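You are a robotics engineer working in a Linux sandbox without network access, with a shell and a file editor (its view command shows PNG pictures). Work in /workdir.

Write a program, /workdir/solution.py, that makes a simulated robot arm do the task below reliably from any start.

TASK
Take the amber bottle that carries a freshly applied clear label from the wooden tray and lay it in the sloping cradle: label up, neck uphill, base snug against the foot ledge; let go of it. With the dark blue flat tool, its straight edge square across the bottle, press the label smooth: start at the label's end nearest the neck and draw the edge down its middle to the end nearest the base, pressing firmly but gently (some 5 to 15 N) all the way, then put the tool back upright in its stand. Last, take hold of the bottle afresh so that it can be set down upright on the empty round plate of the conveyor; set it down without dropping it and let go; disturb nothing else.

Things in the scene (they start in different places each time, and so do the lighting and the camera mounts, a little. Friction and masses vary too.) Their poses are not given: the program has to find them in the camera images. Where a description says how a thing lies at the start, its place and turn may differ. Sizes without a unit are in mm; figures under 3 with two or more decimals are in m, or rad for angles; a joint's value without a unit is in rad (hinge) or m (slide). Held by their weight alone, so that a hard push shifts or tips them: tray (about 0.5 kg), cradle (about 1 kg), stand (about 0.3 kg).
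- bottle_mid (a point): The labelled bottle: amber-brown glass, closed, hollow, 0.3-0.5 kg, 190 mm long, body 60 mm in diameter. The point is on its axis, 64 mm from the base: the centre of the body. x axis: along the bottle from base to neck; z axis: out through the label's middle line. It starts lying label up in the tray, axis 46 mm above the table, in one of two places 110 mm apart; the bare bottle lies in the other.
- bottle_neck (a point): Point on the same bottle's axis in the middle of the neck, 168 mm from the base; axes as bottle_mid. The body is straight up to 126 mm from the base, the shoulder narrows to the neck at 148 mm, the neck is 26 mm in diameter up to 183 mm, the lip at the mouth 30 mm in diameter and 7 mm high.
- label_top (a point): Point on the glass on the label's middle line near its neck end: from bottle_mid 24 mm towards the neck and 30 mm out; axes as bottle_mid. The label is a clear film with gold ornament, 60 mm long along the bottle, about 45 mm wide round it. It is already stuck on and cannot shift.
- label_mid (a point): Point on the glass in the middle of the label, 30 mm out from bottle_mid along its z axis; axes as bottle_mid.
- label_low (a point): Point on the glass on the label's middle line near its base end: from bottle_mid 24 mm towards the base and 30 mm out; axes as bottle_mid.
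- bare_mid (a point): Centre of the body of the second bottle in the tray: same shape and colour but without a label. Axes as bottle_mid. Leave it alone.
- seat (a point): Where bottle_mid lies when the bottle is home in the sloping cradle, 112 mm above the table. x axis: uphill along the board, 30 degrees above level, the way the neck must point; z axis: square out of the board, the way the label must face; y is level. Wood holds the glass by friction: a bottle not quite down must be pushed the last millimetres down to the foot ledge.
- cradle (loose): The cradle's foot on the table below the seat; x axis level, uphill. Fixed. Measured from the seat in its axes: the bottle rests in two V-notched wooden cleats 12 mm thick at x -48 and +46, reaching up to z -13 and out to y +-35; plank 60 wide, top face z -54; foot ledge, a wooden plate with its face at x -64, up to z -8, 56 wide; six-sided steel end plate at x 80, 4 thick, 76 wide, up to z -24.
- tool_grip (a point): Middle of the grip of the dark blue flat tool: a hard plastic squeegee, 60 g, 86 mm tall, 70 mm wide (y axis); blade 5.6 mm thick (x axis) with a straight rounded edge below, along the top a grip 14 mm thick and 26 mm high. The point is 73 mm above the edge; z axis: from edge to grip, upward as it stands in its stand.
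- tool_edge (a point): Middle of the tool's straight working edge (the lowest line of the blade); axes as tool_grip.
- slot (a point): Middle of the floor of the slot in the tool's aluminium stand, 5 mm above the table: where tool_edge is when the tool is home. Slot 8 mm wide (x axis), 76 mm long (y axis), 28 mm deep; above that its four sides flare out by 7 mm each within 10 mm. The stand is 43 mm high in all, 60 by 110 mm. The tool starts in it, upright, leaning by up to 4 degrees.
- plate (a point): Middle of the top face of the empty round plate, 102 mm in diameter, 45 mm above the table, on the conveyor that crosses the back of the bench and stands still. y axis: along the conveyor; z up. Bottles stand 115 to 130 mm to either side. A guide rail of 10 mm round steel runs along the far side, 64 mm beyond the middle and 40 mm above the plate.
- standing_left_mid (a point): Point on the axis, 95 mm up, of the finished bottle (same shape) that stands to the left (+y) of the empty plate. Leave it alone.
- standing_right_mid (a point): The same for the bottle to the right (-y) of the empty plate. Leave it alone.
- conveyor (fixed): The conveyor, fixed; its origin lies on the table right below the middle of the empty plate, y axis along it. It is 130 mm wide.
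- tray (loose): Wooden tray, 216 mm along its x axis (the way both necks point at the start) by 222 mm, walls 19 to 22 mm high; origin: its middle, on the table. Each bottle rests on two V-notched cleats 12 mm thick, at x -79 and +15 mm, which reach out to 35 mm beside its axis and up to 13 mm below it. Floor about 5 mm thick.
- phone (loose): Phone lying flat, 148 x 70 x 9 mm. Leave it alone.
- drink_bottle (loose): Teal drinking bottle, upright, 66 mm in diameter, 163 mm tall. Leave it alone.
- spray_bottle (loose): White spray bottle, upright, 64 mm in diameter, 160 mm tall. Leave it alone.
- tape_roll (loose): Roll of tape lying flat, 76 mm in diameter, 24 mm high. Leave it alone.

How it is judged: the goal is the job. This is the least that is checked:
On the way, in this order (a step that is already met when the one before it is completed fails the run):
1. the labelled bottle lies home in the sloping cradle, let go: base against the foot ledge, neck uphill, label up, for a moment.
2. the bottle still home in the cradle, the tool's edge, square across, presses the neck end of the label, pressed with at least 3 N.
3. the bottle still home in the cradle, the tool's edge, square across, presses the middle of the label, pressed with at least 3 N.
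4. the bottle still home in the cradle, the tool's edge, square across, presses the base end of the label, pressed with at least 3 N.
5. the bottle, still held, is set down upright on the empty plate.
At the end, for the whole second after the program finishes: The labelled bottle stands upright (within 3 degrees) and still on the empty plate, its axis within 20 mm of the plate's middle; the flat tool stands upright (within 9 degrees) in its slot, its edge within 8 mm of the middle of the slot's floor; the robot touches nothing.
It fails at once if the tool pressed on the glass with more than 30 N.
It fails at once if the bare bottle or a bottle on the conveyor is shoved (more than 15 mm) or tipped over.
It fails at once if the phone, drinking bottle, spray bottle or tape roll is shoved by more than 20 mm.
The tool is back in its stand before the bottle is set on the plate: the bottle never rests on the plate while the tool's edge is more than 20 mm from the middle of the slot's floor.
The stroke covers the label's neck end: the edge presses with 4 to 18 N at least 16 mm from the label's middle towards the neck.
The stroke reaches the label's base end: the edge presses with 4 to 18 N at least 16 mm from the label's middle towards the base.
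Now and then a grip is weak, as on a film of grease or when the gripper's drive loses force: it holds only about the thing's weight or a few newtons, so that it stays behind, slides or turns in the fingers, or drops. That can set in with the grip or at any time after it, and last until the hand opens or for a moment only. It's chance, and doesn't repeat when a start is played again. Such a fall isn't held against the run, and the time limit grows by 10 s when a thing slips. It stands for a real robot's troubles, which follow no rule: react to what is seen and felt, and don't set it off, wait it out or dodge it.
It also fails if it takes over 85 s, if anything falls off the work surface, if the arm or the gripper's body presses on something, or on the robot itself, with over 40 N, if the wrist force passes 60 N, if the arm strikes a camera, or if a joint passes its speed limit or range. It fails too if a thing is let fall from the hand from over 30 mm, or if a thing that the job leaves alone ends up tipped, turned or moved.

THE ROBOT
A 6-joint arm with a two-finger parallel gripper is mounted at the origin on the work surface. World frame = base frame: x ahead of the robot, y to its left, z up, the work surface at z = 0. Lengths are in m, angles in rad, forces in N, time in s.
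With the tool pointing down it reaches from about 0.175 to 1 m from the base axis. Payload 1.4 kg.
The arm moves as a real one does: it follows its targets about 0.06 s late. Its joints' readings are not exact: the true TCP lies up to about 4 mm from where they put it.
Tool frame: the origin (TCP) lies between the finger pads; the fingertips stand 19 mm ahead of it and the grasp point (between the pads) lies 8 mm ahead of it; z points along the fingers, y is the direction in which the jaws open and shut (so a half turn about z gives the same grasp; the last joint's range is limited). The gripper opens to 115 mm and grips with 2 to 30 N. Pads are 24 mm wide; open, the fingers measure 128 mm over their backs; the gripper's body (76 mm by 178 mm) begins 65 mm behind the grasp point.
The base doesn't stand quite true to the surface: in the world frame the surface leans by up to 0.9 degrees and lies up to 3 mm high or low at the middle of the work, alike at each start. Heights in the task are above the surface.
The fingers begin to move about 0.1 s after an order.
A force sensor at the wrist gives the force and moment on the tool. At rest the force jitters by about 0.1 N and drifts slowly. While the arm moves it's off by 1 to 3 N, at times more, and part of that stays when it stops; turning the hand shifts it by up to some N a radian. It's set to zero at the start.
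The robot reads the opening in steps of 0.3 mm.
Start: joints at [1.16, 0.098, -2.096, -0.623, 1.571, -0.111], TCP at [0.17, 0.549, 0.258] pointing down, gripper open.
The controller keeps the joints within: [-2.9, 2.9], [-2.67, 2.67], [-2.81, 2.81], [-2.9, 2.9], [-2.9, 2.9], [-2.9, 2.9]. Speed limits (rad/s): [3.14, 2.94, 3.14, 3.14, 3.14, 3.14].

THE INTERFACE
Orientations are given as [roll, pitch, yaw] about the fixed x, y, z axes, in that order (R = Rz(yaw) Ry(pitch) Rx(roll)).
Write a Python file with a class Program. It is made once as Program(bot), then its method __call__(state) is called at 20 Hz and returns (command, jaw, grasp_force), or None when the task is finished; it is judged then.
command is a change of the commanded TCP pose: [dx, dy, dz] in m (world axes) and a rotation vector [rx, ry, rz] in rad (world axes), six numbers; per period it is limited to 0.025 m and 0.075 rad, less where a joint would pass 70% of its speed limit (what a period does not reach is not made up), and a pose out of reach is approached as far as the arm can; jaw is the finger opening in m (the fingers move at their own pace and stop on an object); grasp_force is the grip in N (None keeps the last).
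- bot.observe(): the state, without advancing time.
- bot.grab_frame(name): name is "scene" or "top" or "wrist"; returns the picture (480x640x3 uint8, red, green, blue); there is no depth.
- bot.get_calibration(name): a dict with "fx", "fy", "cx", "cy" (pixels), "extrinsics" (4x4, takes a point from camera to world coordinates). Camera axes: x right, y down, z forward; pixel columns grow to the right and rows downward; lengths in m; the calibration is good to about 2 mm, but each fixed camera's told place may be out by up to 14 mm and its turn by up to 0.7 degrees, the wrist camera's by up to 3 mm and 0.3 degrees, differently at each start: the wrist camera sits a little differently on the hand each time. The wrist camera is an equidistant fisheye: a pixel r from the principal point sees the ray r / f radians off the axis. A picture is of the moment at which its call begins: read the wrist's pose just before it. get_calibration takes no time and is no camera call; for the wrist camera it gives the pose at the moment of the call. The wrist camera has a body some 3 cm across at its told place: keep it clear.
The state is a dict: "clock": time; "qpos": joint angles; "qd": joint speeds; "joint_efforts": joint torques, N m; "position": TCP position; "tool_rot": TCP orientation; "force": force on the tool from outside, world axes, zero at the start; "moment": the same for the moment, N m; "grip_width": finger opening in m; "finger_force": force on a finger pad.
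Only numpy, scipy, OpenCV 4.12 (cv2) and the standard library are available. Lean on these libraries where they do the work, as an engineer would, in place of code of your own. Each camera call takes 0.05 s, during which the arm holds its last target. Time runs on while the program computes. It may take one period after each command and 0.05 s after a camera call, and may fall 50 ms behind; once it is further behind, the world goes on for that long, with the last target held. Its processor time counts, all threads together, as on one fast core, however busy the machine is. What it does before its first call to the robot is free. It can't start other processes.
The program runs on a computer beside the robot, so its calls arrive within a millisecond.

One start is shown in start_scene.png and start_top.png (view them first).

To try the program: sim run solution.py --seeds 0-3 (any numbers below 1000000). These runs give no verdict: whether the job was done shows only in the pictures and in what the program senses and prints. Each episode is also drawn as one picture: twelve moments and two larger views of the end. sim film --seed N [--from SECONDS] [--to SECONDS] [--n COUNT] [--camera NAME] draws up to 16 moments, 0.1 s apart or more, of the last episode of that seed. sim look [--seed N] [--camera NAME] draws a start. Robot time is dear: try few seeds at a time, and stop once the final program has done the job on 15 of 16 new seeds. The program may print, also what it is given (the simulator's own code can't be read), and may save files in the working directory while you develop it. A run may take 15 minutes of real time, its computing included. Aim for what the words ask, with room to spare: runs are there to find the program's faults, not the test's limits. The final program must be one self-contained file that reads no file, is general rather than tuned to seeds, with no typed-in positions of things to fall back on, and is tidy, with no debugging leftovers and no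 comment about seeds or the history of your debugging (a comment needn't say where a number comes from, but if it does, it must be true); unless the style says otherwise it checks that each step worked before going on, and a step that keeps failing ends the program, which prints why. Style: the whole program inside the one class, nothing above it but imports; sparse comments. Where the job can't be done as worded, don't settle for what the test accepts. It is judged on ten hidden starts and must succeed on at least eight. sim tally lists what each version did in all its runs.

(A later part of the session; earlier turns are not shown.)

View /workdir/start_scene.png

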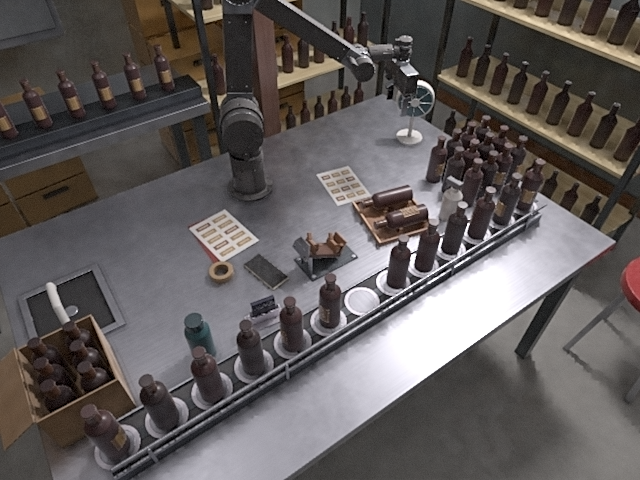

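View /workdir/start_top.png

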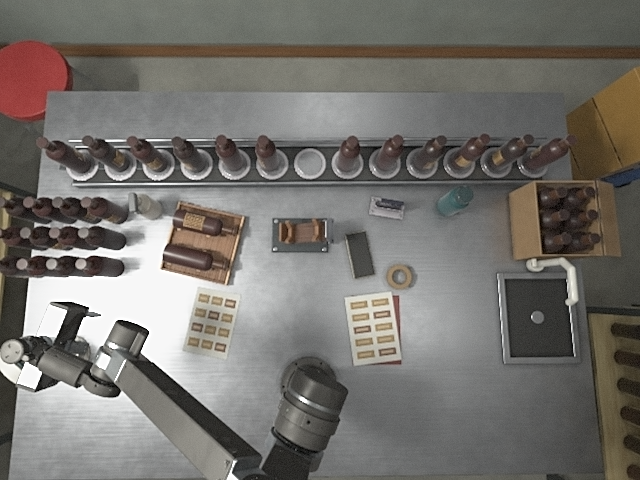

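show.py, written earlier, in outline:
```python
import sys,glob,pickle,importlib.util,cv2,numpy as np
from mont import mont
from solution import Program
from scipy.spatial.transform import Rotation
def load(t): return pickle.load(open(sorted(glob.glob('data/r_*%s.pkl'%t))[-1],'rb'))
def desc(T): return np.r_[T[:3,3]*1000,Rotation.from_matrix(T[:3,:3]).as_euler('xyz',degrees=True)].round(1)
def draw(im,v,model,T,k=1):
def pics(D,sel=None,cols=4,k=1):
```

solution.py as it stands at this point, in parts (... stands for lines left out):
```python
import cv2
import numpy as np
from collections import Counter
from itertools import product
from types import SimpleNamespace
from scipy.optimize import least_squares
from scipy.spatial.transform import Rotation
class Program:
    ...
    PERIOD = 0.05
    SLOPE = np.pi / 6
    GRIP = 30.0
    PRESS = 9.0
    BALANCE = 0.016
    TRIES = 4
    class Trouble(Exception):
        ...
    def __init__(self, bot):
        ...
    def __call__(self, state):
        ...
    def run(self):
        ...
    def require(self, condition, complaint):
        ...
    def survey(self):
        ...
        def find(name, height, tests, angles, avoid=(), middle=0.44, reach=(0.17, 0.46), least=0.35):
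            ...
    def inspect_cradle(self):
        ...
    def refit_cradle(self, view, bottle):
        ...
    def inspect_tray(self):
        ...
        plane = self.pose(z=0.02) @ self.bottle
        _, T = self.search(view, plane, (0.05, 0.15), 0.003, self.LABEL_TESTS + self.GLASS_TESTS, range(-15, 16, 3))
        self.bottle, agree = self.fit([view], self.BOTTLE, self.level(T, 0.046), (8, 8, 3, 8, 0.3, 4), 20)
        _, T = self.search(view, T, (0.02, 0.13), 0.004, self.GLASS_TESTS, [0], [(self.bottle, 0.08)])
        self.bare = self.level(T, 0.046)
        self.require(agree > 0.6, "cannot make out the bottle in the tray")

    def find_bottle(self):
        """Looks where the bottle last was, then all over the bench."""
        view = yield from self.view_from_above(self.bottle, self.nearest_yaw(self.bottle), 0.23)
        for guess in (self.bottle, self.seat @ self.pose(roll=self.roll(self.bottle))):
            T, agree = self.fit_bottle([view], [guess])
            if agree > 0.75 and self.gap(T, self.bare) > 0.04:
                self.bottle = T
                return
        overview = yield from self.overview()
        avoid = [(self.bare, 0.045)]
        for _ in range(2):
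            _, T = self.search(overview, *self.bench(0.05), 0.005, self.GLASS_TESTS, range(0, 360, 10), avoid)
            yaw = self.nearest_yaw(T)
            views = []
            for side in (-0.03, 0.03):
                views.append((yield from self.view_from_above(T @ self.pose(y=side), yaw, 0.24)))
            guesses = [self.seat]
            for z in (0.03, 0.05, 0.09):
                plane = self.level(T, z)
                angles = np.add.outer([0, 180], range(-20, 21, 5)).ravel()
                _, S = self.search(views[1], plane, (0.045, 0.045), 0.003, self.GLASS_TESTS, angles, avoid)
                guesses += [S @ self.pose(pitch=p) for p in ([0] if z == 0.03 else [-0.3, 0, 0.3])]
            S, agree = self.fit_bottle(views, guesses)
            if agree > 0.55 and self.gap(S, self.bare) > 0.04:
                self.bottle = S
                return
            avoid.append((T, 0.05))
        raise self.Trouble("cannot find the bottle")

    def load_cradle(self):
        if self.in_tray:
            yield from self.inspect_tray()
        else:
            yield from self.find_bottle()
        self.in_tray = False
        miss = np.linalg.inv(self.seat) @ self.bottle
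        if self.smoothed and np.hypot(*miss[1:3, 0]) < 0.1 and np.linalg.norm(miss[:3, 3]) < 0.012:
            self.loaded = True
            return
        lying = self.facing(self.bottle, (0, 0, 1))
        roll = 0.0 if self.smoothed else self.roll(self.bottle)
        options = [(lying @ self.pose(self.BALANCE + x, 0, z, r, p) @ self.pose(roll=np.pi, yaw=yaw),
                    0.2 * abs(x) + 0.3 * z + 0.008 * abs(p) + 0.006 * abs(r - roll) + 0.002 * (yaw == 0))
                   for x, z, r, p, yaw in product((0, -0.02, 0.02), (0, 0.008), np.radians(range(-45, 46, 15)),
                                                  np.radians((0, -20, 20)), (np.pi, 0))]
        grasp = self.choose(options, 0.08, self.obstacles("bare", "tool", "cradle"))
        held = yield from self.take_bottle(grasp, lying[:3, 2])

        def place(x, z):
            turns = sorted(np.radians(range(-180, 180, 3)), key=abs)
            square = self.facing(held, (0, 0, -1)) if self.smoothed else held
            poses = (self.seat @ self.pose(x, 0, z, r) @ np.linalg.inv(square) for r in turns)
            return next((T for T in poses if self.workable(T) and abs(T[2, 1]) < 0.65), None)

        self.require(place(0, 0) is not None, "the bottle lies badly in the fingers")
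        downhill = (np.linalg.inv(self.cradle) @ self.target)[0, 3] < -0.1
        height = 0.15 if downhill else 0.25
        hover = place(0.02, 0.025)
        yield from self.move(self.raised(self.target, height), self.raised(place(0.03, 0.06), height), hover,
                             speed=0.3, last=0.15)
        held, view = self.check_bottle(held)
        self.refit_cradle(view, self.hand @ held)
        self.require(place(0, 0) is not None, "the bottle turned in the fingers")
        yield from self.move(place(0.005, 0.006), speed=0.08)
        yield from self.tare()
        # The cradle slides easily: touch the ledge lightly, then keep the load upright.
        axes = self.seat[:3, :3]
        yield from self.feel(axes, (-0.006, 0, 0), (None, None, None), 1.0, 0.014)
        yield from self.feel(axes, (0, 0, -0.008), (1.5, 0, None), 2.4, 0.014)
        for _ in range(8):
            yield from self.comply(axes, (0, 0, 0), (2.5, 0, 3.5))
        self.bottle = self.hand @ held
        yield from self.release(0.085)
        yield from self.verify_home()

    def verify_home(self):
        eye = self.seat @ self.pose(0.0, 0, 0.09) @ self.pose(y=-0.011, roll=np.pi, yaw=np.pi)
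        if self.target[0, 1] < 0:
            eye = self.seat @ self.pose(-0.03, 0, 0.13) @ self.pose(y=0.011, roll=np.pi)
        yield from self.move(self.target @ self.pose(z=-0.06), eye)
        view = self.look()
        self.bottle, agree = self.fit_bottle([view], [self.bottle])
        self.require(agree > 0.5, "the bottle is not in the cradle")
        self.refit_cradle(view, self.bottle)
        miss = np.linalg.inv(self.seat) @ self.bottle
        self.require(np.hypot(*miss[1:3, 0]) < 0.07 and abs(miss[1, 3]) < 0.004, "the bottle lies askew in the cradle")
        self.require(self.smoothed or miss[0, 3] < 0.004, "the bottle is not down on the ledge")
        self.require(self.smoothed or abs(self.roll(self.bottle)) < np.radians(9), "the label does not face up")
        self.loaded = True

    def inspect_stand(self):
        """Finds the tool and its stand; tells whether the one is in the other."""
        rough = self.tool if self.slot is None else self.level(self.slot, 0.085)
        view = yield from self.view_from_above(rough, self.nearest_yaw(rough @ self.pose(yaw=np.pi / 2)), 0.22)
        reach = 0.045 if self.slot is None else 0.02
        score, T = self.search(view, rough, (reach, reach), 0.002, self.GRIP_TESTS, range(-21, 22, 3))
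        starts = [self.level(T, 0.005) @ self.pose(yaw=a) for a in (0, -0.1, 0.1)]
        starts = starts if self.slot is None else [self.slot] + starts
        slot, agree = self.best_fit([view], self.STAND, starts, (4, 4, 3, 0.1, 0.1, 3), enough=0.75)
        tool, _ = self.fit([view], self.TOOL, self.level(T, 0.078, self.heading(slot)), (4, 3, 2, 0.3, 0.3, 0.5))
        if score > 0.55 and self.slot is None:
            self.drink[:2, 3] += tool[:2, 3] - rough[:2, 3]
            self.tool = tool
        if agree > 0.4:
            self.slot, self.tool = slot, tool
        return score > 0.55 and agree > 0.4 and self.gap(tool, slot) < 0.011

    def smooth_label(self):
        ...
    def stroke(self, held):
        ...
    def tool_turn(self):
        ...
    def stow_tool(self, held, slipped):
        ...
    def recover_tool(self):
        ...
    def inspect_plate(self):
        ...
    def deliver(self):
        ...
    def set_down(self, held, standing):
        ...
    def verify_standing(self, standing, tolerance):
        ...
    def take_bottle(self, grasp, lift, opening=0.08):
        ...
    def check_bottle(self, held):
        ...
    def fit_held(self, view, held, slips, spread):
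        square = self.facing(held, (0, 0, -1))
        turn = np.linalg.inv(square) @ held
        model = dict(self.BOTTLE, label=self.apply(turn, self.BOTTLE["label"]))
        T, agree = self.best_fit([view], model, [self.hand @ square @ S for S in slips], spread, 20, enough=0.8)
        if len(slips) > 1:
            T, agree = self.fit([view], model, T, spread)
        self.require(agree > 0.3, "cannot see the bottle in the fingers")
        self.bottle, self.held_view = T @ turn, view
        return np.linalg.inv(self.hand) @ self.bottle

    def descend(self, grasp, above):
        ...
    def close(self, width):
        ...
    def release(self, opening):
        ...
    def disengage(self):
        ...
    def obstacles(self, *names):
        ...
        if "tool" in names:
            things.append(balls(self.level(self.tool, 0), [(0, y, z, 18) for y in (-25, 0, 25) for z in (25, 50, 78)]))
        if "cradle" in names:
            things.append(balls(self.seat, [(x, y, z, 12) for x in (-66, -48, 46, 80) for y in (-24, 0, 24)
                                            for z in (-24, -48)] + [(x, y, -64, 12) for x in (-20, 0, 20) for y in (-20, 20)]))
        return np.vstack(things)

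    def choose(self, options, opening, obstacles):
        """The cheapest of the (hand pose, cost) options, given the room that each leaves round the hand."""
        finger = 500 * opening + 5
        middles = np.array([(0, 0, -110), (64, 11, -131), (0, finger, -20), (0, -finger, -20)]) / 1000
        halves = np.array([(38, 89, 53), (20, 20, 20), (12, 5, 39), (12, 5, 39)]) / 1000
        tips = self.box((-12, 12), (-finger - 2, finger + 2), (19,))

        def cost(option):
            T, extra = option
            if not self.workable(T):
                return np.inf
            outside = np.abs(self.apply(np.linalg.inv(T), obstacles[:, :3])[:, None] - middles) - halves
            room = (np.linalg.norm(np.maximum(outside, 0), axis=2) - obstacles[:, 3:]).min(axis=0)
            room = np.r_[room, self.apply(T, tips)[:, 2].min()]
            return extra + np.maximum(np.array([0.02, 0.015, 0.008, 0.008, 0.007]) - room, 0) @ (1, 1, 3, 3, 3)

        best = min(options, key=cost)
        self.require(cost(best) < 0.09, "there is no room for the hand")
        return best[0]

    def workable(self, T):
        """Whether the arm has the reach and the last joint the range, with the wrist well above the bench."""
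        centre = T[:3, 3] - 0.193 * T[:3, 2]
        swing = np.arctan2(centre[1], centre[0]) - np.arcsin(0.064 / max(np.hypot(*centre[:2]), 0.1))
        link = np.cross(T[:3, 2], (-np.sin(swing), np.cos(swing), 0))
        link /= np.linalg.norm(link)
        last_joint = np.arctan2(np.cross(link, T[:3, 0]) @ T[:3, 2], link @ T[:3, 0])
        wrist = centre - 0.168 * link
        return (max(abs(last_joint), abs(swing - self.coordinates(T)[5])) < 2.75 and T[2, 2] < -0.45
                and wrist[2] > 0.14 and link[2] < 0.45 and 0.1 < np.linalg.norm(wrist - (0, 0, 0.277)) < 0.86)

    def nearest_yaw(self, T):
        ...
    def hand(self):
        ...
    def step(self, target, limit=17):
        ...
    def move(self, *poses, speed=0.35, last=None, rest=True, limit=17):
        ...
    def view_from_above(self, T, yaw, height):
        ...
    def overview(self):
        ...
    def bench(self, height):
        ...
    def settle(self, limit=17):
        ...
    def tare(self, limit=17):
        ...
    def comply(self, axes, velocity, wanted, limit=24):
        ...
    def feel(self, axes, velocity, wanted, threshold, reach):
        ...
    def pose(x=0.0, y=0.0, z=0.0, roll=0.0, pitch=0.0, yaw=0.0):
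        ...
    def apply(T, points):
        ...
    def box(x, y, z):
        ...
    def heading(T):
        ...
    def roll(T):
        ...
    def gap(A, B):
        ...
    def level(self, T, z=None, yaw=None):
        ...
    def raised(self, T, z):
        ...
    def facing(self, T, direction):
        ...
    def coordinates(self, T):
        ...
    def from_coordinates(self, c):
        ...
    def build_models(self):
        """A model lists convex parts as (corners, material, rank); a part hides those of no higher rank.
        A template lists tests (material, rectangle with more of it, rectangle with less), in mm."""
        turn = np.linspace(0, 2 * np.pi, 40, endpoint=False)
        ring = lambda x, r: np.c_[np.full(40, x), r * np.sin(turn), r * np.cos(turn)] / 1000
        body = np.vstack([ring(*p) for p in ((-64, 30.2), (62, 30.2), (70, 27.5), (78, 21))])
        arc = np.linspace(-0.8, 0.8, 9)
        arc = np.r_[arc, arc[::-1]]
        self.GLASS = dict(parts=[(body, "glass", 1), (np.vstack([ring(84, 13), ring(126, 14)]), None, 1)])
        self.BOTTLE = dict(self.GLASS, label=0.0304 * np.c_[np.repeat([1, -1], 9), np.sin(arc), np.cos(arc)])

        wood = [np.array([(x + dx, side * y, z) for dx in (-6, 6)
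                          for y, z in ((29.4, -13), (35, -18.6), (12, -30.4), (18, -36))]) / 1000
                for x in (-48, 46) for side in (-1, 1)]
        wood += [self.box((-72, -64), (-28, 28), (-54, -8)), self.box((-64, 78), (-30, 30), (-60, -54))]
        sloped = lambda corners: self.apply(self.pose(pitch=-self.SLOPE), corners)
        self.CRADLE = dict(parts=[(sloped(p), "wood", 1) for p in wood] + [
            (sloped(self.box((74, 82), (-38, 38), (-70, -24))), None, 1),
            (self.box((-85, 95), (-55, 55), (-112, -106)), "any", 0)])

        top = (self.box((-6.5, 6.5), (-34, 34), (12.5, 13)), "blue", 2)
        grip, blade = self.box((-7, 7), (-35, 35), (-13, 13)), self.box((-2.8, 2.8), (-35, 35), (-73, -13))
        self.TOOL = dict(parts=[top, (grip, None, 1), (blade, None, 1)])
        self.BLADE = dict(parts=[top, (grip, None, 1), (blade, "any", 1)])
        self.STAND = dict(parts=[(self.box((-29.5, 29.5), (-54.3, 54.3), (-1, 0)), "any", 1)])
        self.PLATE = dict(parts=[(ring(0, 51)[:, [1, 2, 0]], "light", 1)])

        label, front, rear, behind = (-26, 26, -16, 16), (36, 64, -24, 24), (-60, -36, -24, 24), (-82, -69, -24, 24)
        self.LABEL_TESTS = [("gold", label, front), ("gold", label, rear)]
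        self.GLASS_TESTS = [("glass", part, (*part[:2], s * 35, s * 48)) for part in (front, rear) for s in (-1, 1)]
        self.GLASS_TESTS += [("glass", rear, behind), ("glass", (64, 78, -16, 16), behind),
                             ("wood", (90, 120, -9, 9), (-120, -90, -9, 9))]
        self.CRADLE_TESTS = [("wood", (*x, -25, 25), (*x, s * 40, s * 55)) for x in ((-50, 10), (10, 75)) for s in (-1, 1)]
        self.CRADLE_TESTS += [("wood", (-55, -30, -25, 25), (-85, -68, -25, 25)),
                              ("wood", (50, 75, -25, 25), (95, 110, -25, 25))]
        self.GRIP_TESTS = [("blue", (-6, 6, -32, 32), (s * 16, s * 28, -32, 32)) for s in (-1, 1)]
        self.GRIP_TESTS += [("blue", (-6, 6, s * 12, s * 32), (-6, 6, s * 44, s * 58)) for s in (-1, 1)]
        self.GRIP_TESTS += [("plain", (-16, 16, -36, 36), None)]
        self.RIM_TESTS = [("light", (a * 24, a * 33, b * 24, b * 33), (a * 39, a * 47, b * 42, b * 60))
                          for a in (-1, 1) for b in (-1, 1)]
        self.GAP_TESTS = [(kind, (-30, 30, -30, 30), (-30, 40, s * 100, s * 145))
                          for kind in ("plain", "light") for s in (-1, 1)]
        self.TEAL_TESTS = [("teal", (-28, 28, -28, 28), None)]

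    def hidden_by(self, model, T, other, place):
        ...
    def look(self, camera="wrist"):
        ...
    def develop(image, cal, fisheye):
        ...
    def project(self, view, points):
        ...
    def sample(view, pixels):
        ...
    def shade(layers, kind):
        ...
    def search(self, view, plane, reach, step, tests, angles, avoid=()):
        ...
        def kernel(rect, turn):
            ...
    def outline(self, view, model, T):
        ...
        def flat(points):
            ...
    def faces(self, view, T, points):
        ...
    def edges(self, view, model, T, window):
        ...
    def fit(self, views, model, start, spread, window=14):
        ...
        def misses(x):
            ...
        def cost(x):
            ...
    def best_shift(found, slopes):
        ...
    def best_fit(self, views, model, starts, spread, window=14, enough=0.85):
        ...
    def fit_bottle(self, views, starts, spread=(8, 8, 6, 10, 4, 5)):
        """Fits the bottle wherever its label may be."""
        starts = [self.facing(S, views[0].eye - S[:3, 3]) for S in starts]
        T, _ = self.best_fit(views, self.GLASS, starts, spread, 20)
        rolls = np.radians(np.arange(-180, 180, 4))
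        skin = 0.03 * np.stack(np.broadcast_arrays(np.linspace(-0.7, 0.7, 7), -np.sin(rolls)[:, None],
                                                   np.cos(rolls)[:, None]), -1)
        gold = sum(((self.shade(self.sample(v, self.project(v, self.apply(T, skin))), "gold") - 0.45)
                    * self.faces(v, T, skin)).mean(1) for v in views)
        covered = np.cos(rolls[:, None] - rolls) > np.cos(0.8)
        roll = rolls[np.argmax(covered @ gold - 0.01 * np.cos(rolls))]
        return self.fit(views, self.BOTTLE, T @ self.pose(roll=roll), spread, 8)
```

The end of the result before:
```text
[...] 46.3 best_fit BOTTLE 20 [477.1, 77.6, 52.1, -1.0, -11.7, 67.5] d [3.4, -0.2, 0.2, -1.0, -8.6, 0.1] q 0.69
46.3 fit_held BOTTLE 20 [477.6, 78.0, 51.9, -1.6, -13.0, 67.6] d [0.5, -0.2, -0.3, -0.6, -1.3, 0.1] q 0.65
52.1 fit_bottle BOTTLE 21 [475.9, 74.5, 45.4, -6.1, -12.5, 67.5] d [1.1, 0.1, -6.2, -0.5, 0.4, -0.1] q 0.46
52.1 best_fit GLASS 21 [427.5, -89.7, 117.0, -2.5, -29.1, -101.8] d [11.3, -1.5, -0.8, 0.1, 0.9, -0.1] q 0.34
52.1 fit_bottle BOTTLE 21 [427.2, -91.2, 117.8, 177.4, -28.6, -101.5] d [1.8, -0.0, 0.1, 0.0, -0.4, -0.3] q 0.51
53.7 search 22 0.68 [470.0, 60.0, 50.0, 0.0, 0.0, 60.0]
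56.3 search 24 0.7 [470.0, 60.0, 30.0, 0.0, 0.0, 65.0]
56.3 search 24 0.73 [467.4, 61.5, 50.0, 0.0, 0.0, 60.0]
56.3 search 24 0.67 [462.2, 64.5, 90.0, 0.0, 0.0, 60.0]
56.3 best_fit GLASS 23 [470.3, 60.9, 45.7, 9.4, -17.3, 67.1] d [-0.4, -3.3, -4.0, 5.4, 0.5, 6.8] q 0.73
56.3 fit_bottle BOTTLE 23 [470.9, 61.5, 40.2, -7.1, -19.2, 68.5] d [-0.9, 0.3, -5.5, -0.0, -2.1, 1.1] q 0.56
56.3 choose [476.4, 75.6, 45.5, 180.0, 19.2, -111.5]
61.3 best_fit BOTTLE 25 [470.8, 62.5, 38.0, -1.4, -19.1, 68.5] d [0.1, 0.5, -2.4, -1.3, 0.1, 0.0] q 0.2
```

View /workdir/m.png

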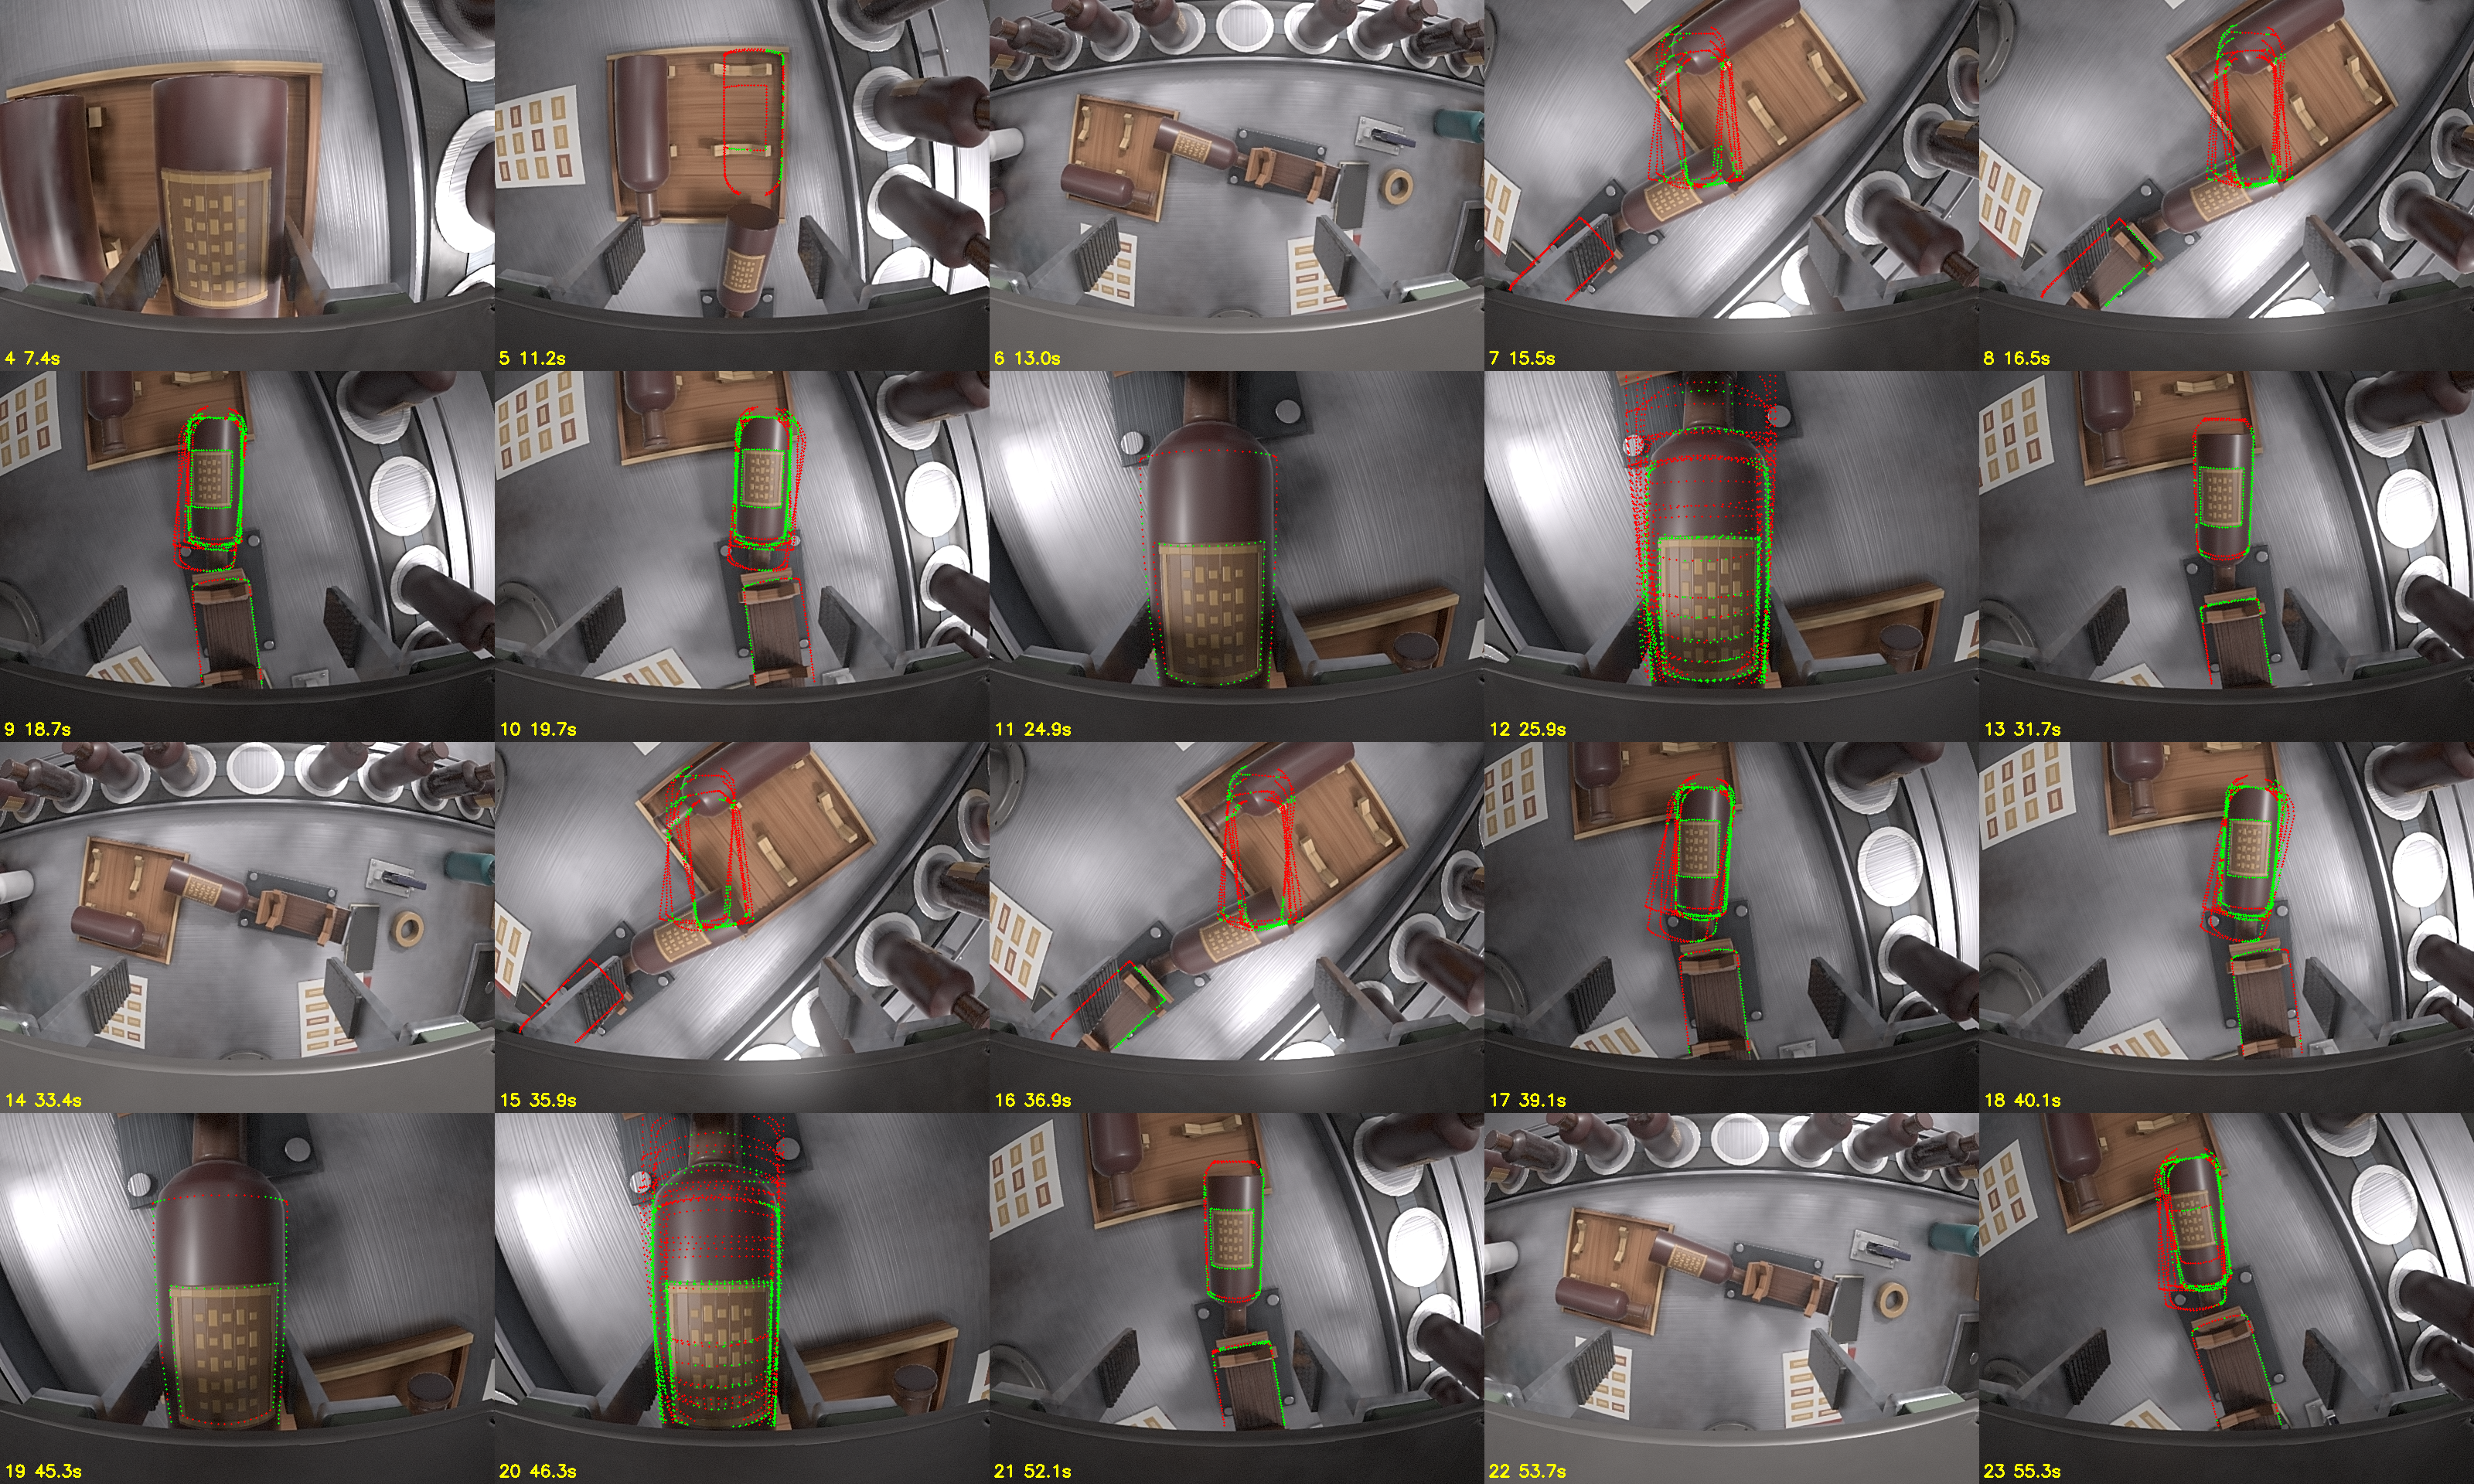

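```bash
cd /workdir && python3 - <<'E'
s=open('solution.py').read()
def rep(a,b):
    global s
    assert s.count(a)==1,(a,s.count(a)); s=s.replace(a,b)
def between(a,b,new):
    global s
    i=s.index(a); j=s.index(b,i); s=s[:i]+new+s[j:]
between("    def find_bottle(self):","    def inspect_stand(self):",'''    def find_bottle(self):
        """Looks where the bottle last was, then all over the bench."""
        view = yield from self.view_from_above(self.bottle, self.nearest_yaw(self.bottle), 0.23)
        for guess in (self.bottle, self.seat @ self.pose(roll=self.roll(self.bottle))):
            T, agree = self.fit_bottle([view], [guess])
            if agree > 0.75 and self.gap(T, self.bare) > 0.04:
                self.bottle = T
                return
        rough, _ = self.spot_bottle([(yield from self.overview())], *self.bench(0.05), 0.005)
        yaw = self.nearest_yaw(rough)
        views = []
        for side in (-0.03, 0.03):
            views.append((yield from self.view_from_above(self.level(rough) @ self.pose(y=side), yaw, 0.24)))
        T, agree = self.spot_bottle(views, self.level(rough), (0.03, 0.03), 0.004, [rough])
        self.require(agree > 0.6, "cannot find the bottle")
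        self.bottle = T

    def spot_bottle(self, views, plane, reach, step, guesses=()):
        """Fits a fallen bottle, which may lie either way round and be propped up at either end."""
        starts = list(guesses)
        for tests in (self.LABEL_TESTS, self.BARE_TESTS):
            _, T = self.search(views[-1], plane, reach, step, tests + self.GLASS_TESTS, range(0, 360, 10),
                               [(self.bare, 0.045)])
            ends = (T, T @ self.pose(0.012, yaw=np.pi))
            starts += [S @ self.pose(pitch=pitch) for pitch in (0, -0.3, 0.3) for S in ends]
        if self.gap(starts[-1], self.seat) < 0.06:
            starts.append(self.seat)
        return self.fit_bottle(views, [self.facing(S, (0, 0, -1)) for S in starts], (8, 8, 10, 10, 6, 5))

    def load_cradle(self):
        yield from (self.inspect_tray() if self.in_tray else self.find_bottle())
        self.in_tray = False
        miss = np.linalg.inv(self.seat) @ self.bottle
        self.loaded = self.smoothed and np.hypot(*miss[1:3, 0]) < 0.1 and np.linalg.norm(miss[:3, 3]) < 0.012
        # A bottle that has rolled takes several grips to turn label up.
        for _ in range(self.TRIES):
            if not self.loaded:
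                yield from self.lay_bottle((yield from self.pick_bottle()))
                yield from self.verify_home()
                self.loaded = self.smoothed or abs(self.roll(self.bottle)) < np.radians(9)
        self.require(self.loaded, "the label does not face up")

    def pick_bottle(self):
        lying = self.facing(self.bottle, (0, 0, 1))
        roll = 0.0 if self.smoothed else np.clip(self.roll(self.bottle), -0.8, 0.8)
        urgency = 0.02 if abs(roll) > 0.7 else 0.006
        options = [(lying @ self.pose(self.BALANCE + x, 0, z, r, p) @ self.pose(roll=np.pi, yaw=yaw),
                    0.2 * abs(x) + 0.3 * z + 0.008 * abs(p) + urgency * abs(r - roll) + 0.002 * (yaw == 0))
                   for x, z, r, p, yaw in product((0, -0.02, 0.02), (0, 0.008), np.radians(range(-45, 46, 15)),
                                                  np.radians((0, -20, 20)), (np.pi, 0))]
        grasp = self.choose(options, 0.08, self.obstacles("bare", "tool", "cradle"))
        return (yield from self.take_bottle(grasp, lying[:3, 2]))

    def seating(self, held):
        """The hand pose that lays the bottle home, its label as nearly up as the room for the hand allows."""
        held = self.facing(held, (0, 0, -1)) if self.smoothed else held
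        obstacles = self.obstacles("bare", "tool")
        for roll in sorted(np.radians(range(-180, 180, 3)), key=abs):
            T = self.seat @ self.pose(roll=roll) @ np.linalg.inv(held)
            if abs(T[2, 1]) < 0.65 and self.crowding(T, 0.08, obstacles) < 0.015:
                return T
        raise self.Trouble("the bottle lies badly in the fingers")

    def lay_bottle(self, held):
        above = lambda x, z: self.pose(*self.seat[:3, :3] @ (x, 0, z)) @ home
        home = self.seating(held)
        if self.gap(self.bottle, self.seat) > 0.02:
            height = 0.15 if (np.linalg.inv(self.cradle) @ self.target)[0, 3] < -0.1 else 0.25
            yield from self.move(self.raised(self.target, height), self.raised(above(0.03, 0.06), height),
                                 above(0.02, 0.025), speed=0.3, last=0.15)
        else:
            yield from self.move(above(0.01, 0.014), speed=0.15)
        held, view = self.check_bottle(held)
        self.refit_cradle(view, self.hand @ held)
        home = self.seating(held)
        yield from self.move(above(0.005, 0.006), speed=0.08)
        yield from self.tare()
        # The cradle slides easily: touch the ledge lightly, then keep the load upright.
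        axes = self.seat[:3, :3]
        yield from self.feel(axes, (-0.006, 0, 0), (None, None, None), 1.0, 0.014)
        yield from self.feel(axes, (0, 0, -0.008), (1.5, 0, None), 2.4, 0.014)
        for _ in range(8):
            yield from self.comply(axes, (0, 0, 0), (2.5, 0, 3.5))
        self.bottle = self.hand @ held
        yield from self.release(0.08)

    def verify_home(self):
        if self.target[0, 1] > 0:
            eye = self.seat @ self.pose(0, -0.011, 0.09, roll=np.pi, yaw=np.pi)
        else:
            eye = self.seat @ self.pose(-0.03, 0.011, 0.13, roll=np.pi)
        yield from self.move(self.target @ self.pose(z=-0.06), eye)
        view = self.look()
        self.bottle, agree = self.fit_bottle([view], [self.bottle])
        self.require(agree > 0.5, "the bottle is not in the cradle")
        self.refit_cradle(view, self.bottle)
        miss = np.linalg.inv(self.seat) @ self.bottle
        self.require(np.hypot(*miss[1:3, 0]) < 0.07 and abs(miss[1, 3]) < 0.004, "the bottle lies askew in the cradle")
        self.require(self.smoothed or miss[0, 3] < 0.004, "the bottle is not down on the ledge")

''')
between("    def choose(self","    def workable(",'''    def crowding(self, T, opening, obstacles):
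        """How much room the hand's body, camera and fingers lack at a pose."""
        if not self.workable(T):
            return np.inf
        finger = 500 * opening + 5
        middles = np.array([(0, 0, -110), (64, 11, -131), (0, finger, -20), (0, -finger, -20)]) / 1000
        halves = np.array([(38, 89, 53), (20, 20, 20), (12, 5, 39), (12, 5, 39)]) / 1000
        tips = self.box((-12, 12), (-finger - 2, finger + 2), (19,))
        outside = np.abs(self.apply(np.linalg.inv(T), obstacles[:, :3])[:, None] - middles) - halves
        room = (np.linalg.norm(np.maximum(outside, 0), axis=2) - obstacles[:, 3:]).min(axis=0)
        room = np.r_[room, self.apply(T, tips)[:, 2].min()]
        return np.maximum(np.array([0.02, 0.015, 0.008, 0.008, 0.007]) - room, 0) @ (1, 1, 3, 3, 3)

    def choose(self, options, opening, obstacles):
        """The best of the (hand pose, cost) options, given the room that each leaves round the hand."""
        costs = [extra + self.crowding(T, opening, obstacles) for T, extra in options]
        self.require(min(costs) < 0.1, "there is no room for the hand")
        return options[np.argmin(costs)][0]

''')
rep("""        starts = [self.facing(S, views[0].eye - S[:3, 3]) for S in starts]
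        T, _""","""        label = starts[0][:3, 2]
        starts = [self.facing(S, views[0].eye - S[:3, 3]) for S in starts]
        T, _""")
rep("""covered @ gold - 0.01 * np.cos(rolls))]""","""covered @ gold + 0.3 * skin[:, 3] @ (label @ T[:3, :3]))]""")
rep('''"""Fits the bottle wherever its label may be."""''','''"""Fits the bottle wherever its label may be; one that is out of sight stays where the first start has it."""''')
rep("""        self.GLASS_TESTS = [("glass", part""","""        self.BARE_TESTS = [("glass", label, (-26, 26, s * 35, s * 48)) for s in (-1, 1)]
        self.GLASS_TESTS = [("glass", part""")
rep("""        T, agree = self.best_fit([view], model, [self.hand @ square @ S for S in slips], spread, 20, enough=0.8)
        if len(slips) > 1:
""","""        enough = 0.8 if turn[2, 2] > 0.3 else 0.45
        T, agree = self.best_fit([view], model, [self.hand @ square @ S for S in slips], spread, 20, enough)
        if len(slips) > 1:
""")
open('solution.py','w').write(s)
E
cat > tb.py <<'E'
from show import *
import time
def V(D,n): im,cal,fe,st=D['views'][n]; return P.develop(im,cal,fe)
I=[]
for tag,ov,loc in eval(sys.argv[1]):
    D=load(tag); F=D['fits']
    c=[f for f in F if f[0]=='CRADLE'][0][3]; P.seat=c@P.pose(pitch=-P.SLOPE); P.plate=P.pose(c[0,3]+.27)
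    w=[l for l in D['out'] if 'search 2' in l[:14]][1]; b=eval(w[w.index('['):]); P.bare=P.pose(b[0]/1e3,b[1]/1e3,.046)
    t=time.process_time(); v=V(D,ov); R,q=P.spot_bottle([v],*P.bench(.05),.005); t1=time.process_time()
    vs=[V(D,n) for n in loc]; T,q2=P.spot_bottle(vs,P.level(R),(.03,.03),.004,[R])
    print(tag,desc(R),round(q,2),desc(T),round(q2,2),round(t1-t,2),round(time.process_time()-t1,2))
    for vv,TT in ((v,R),(vs[-1],T)):
        im=vv.image.copy(); draw(im,vv,P.BOTTLE,TT); I.append(im)
mont(I,4)
E
python3 tb.py "[('3437',6,[7,8]),('2780',6,[9,10]),('2780',14,[17,18]),('2780',22,[23,24]),('4260',21,[22,23])]"
```

View /workdir/m.png

```text
3437 [ 473.9  110.1   48.3 -104.5   14.3   86.2] 0.83 [ 474.8  109.2   51.3 -112.7   13.5   86.2] 0.85 0.71 0.8
2780 [389.6 218.3  53.5 -88.3  -2.5  75.2] 0.4 [390.3 217.7  49.  116.3  -3.7  76.7] 0.41 1.39 2.1
2780 [389.6 217.6  53.1 -88.   -2.6  75.4] 0.44 [391.1 217.5  49.8 116.   -3.5  76.7] 0.39 1.39 2.12
2780 [ 475.8   71.1   48.1    5.9    4.5 -112.8] 0.74 [ 475.6   72.8   42.8    7.3    8.6 -112.5] 0.81 1.44 2.81
4260 [ 556.2  141.6   38.2  177.9   -0.7 -109.5] 0.98 [ 558.2  142.    31.  -177.7   -0.3 -108.5] 0.98 0.43 0.81
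```

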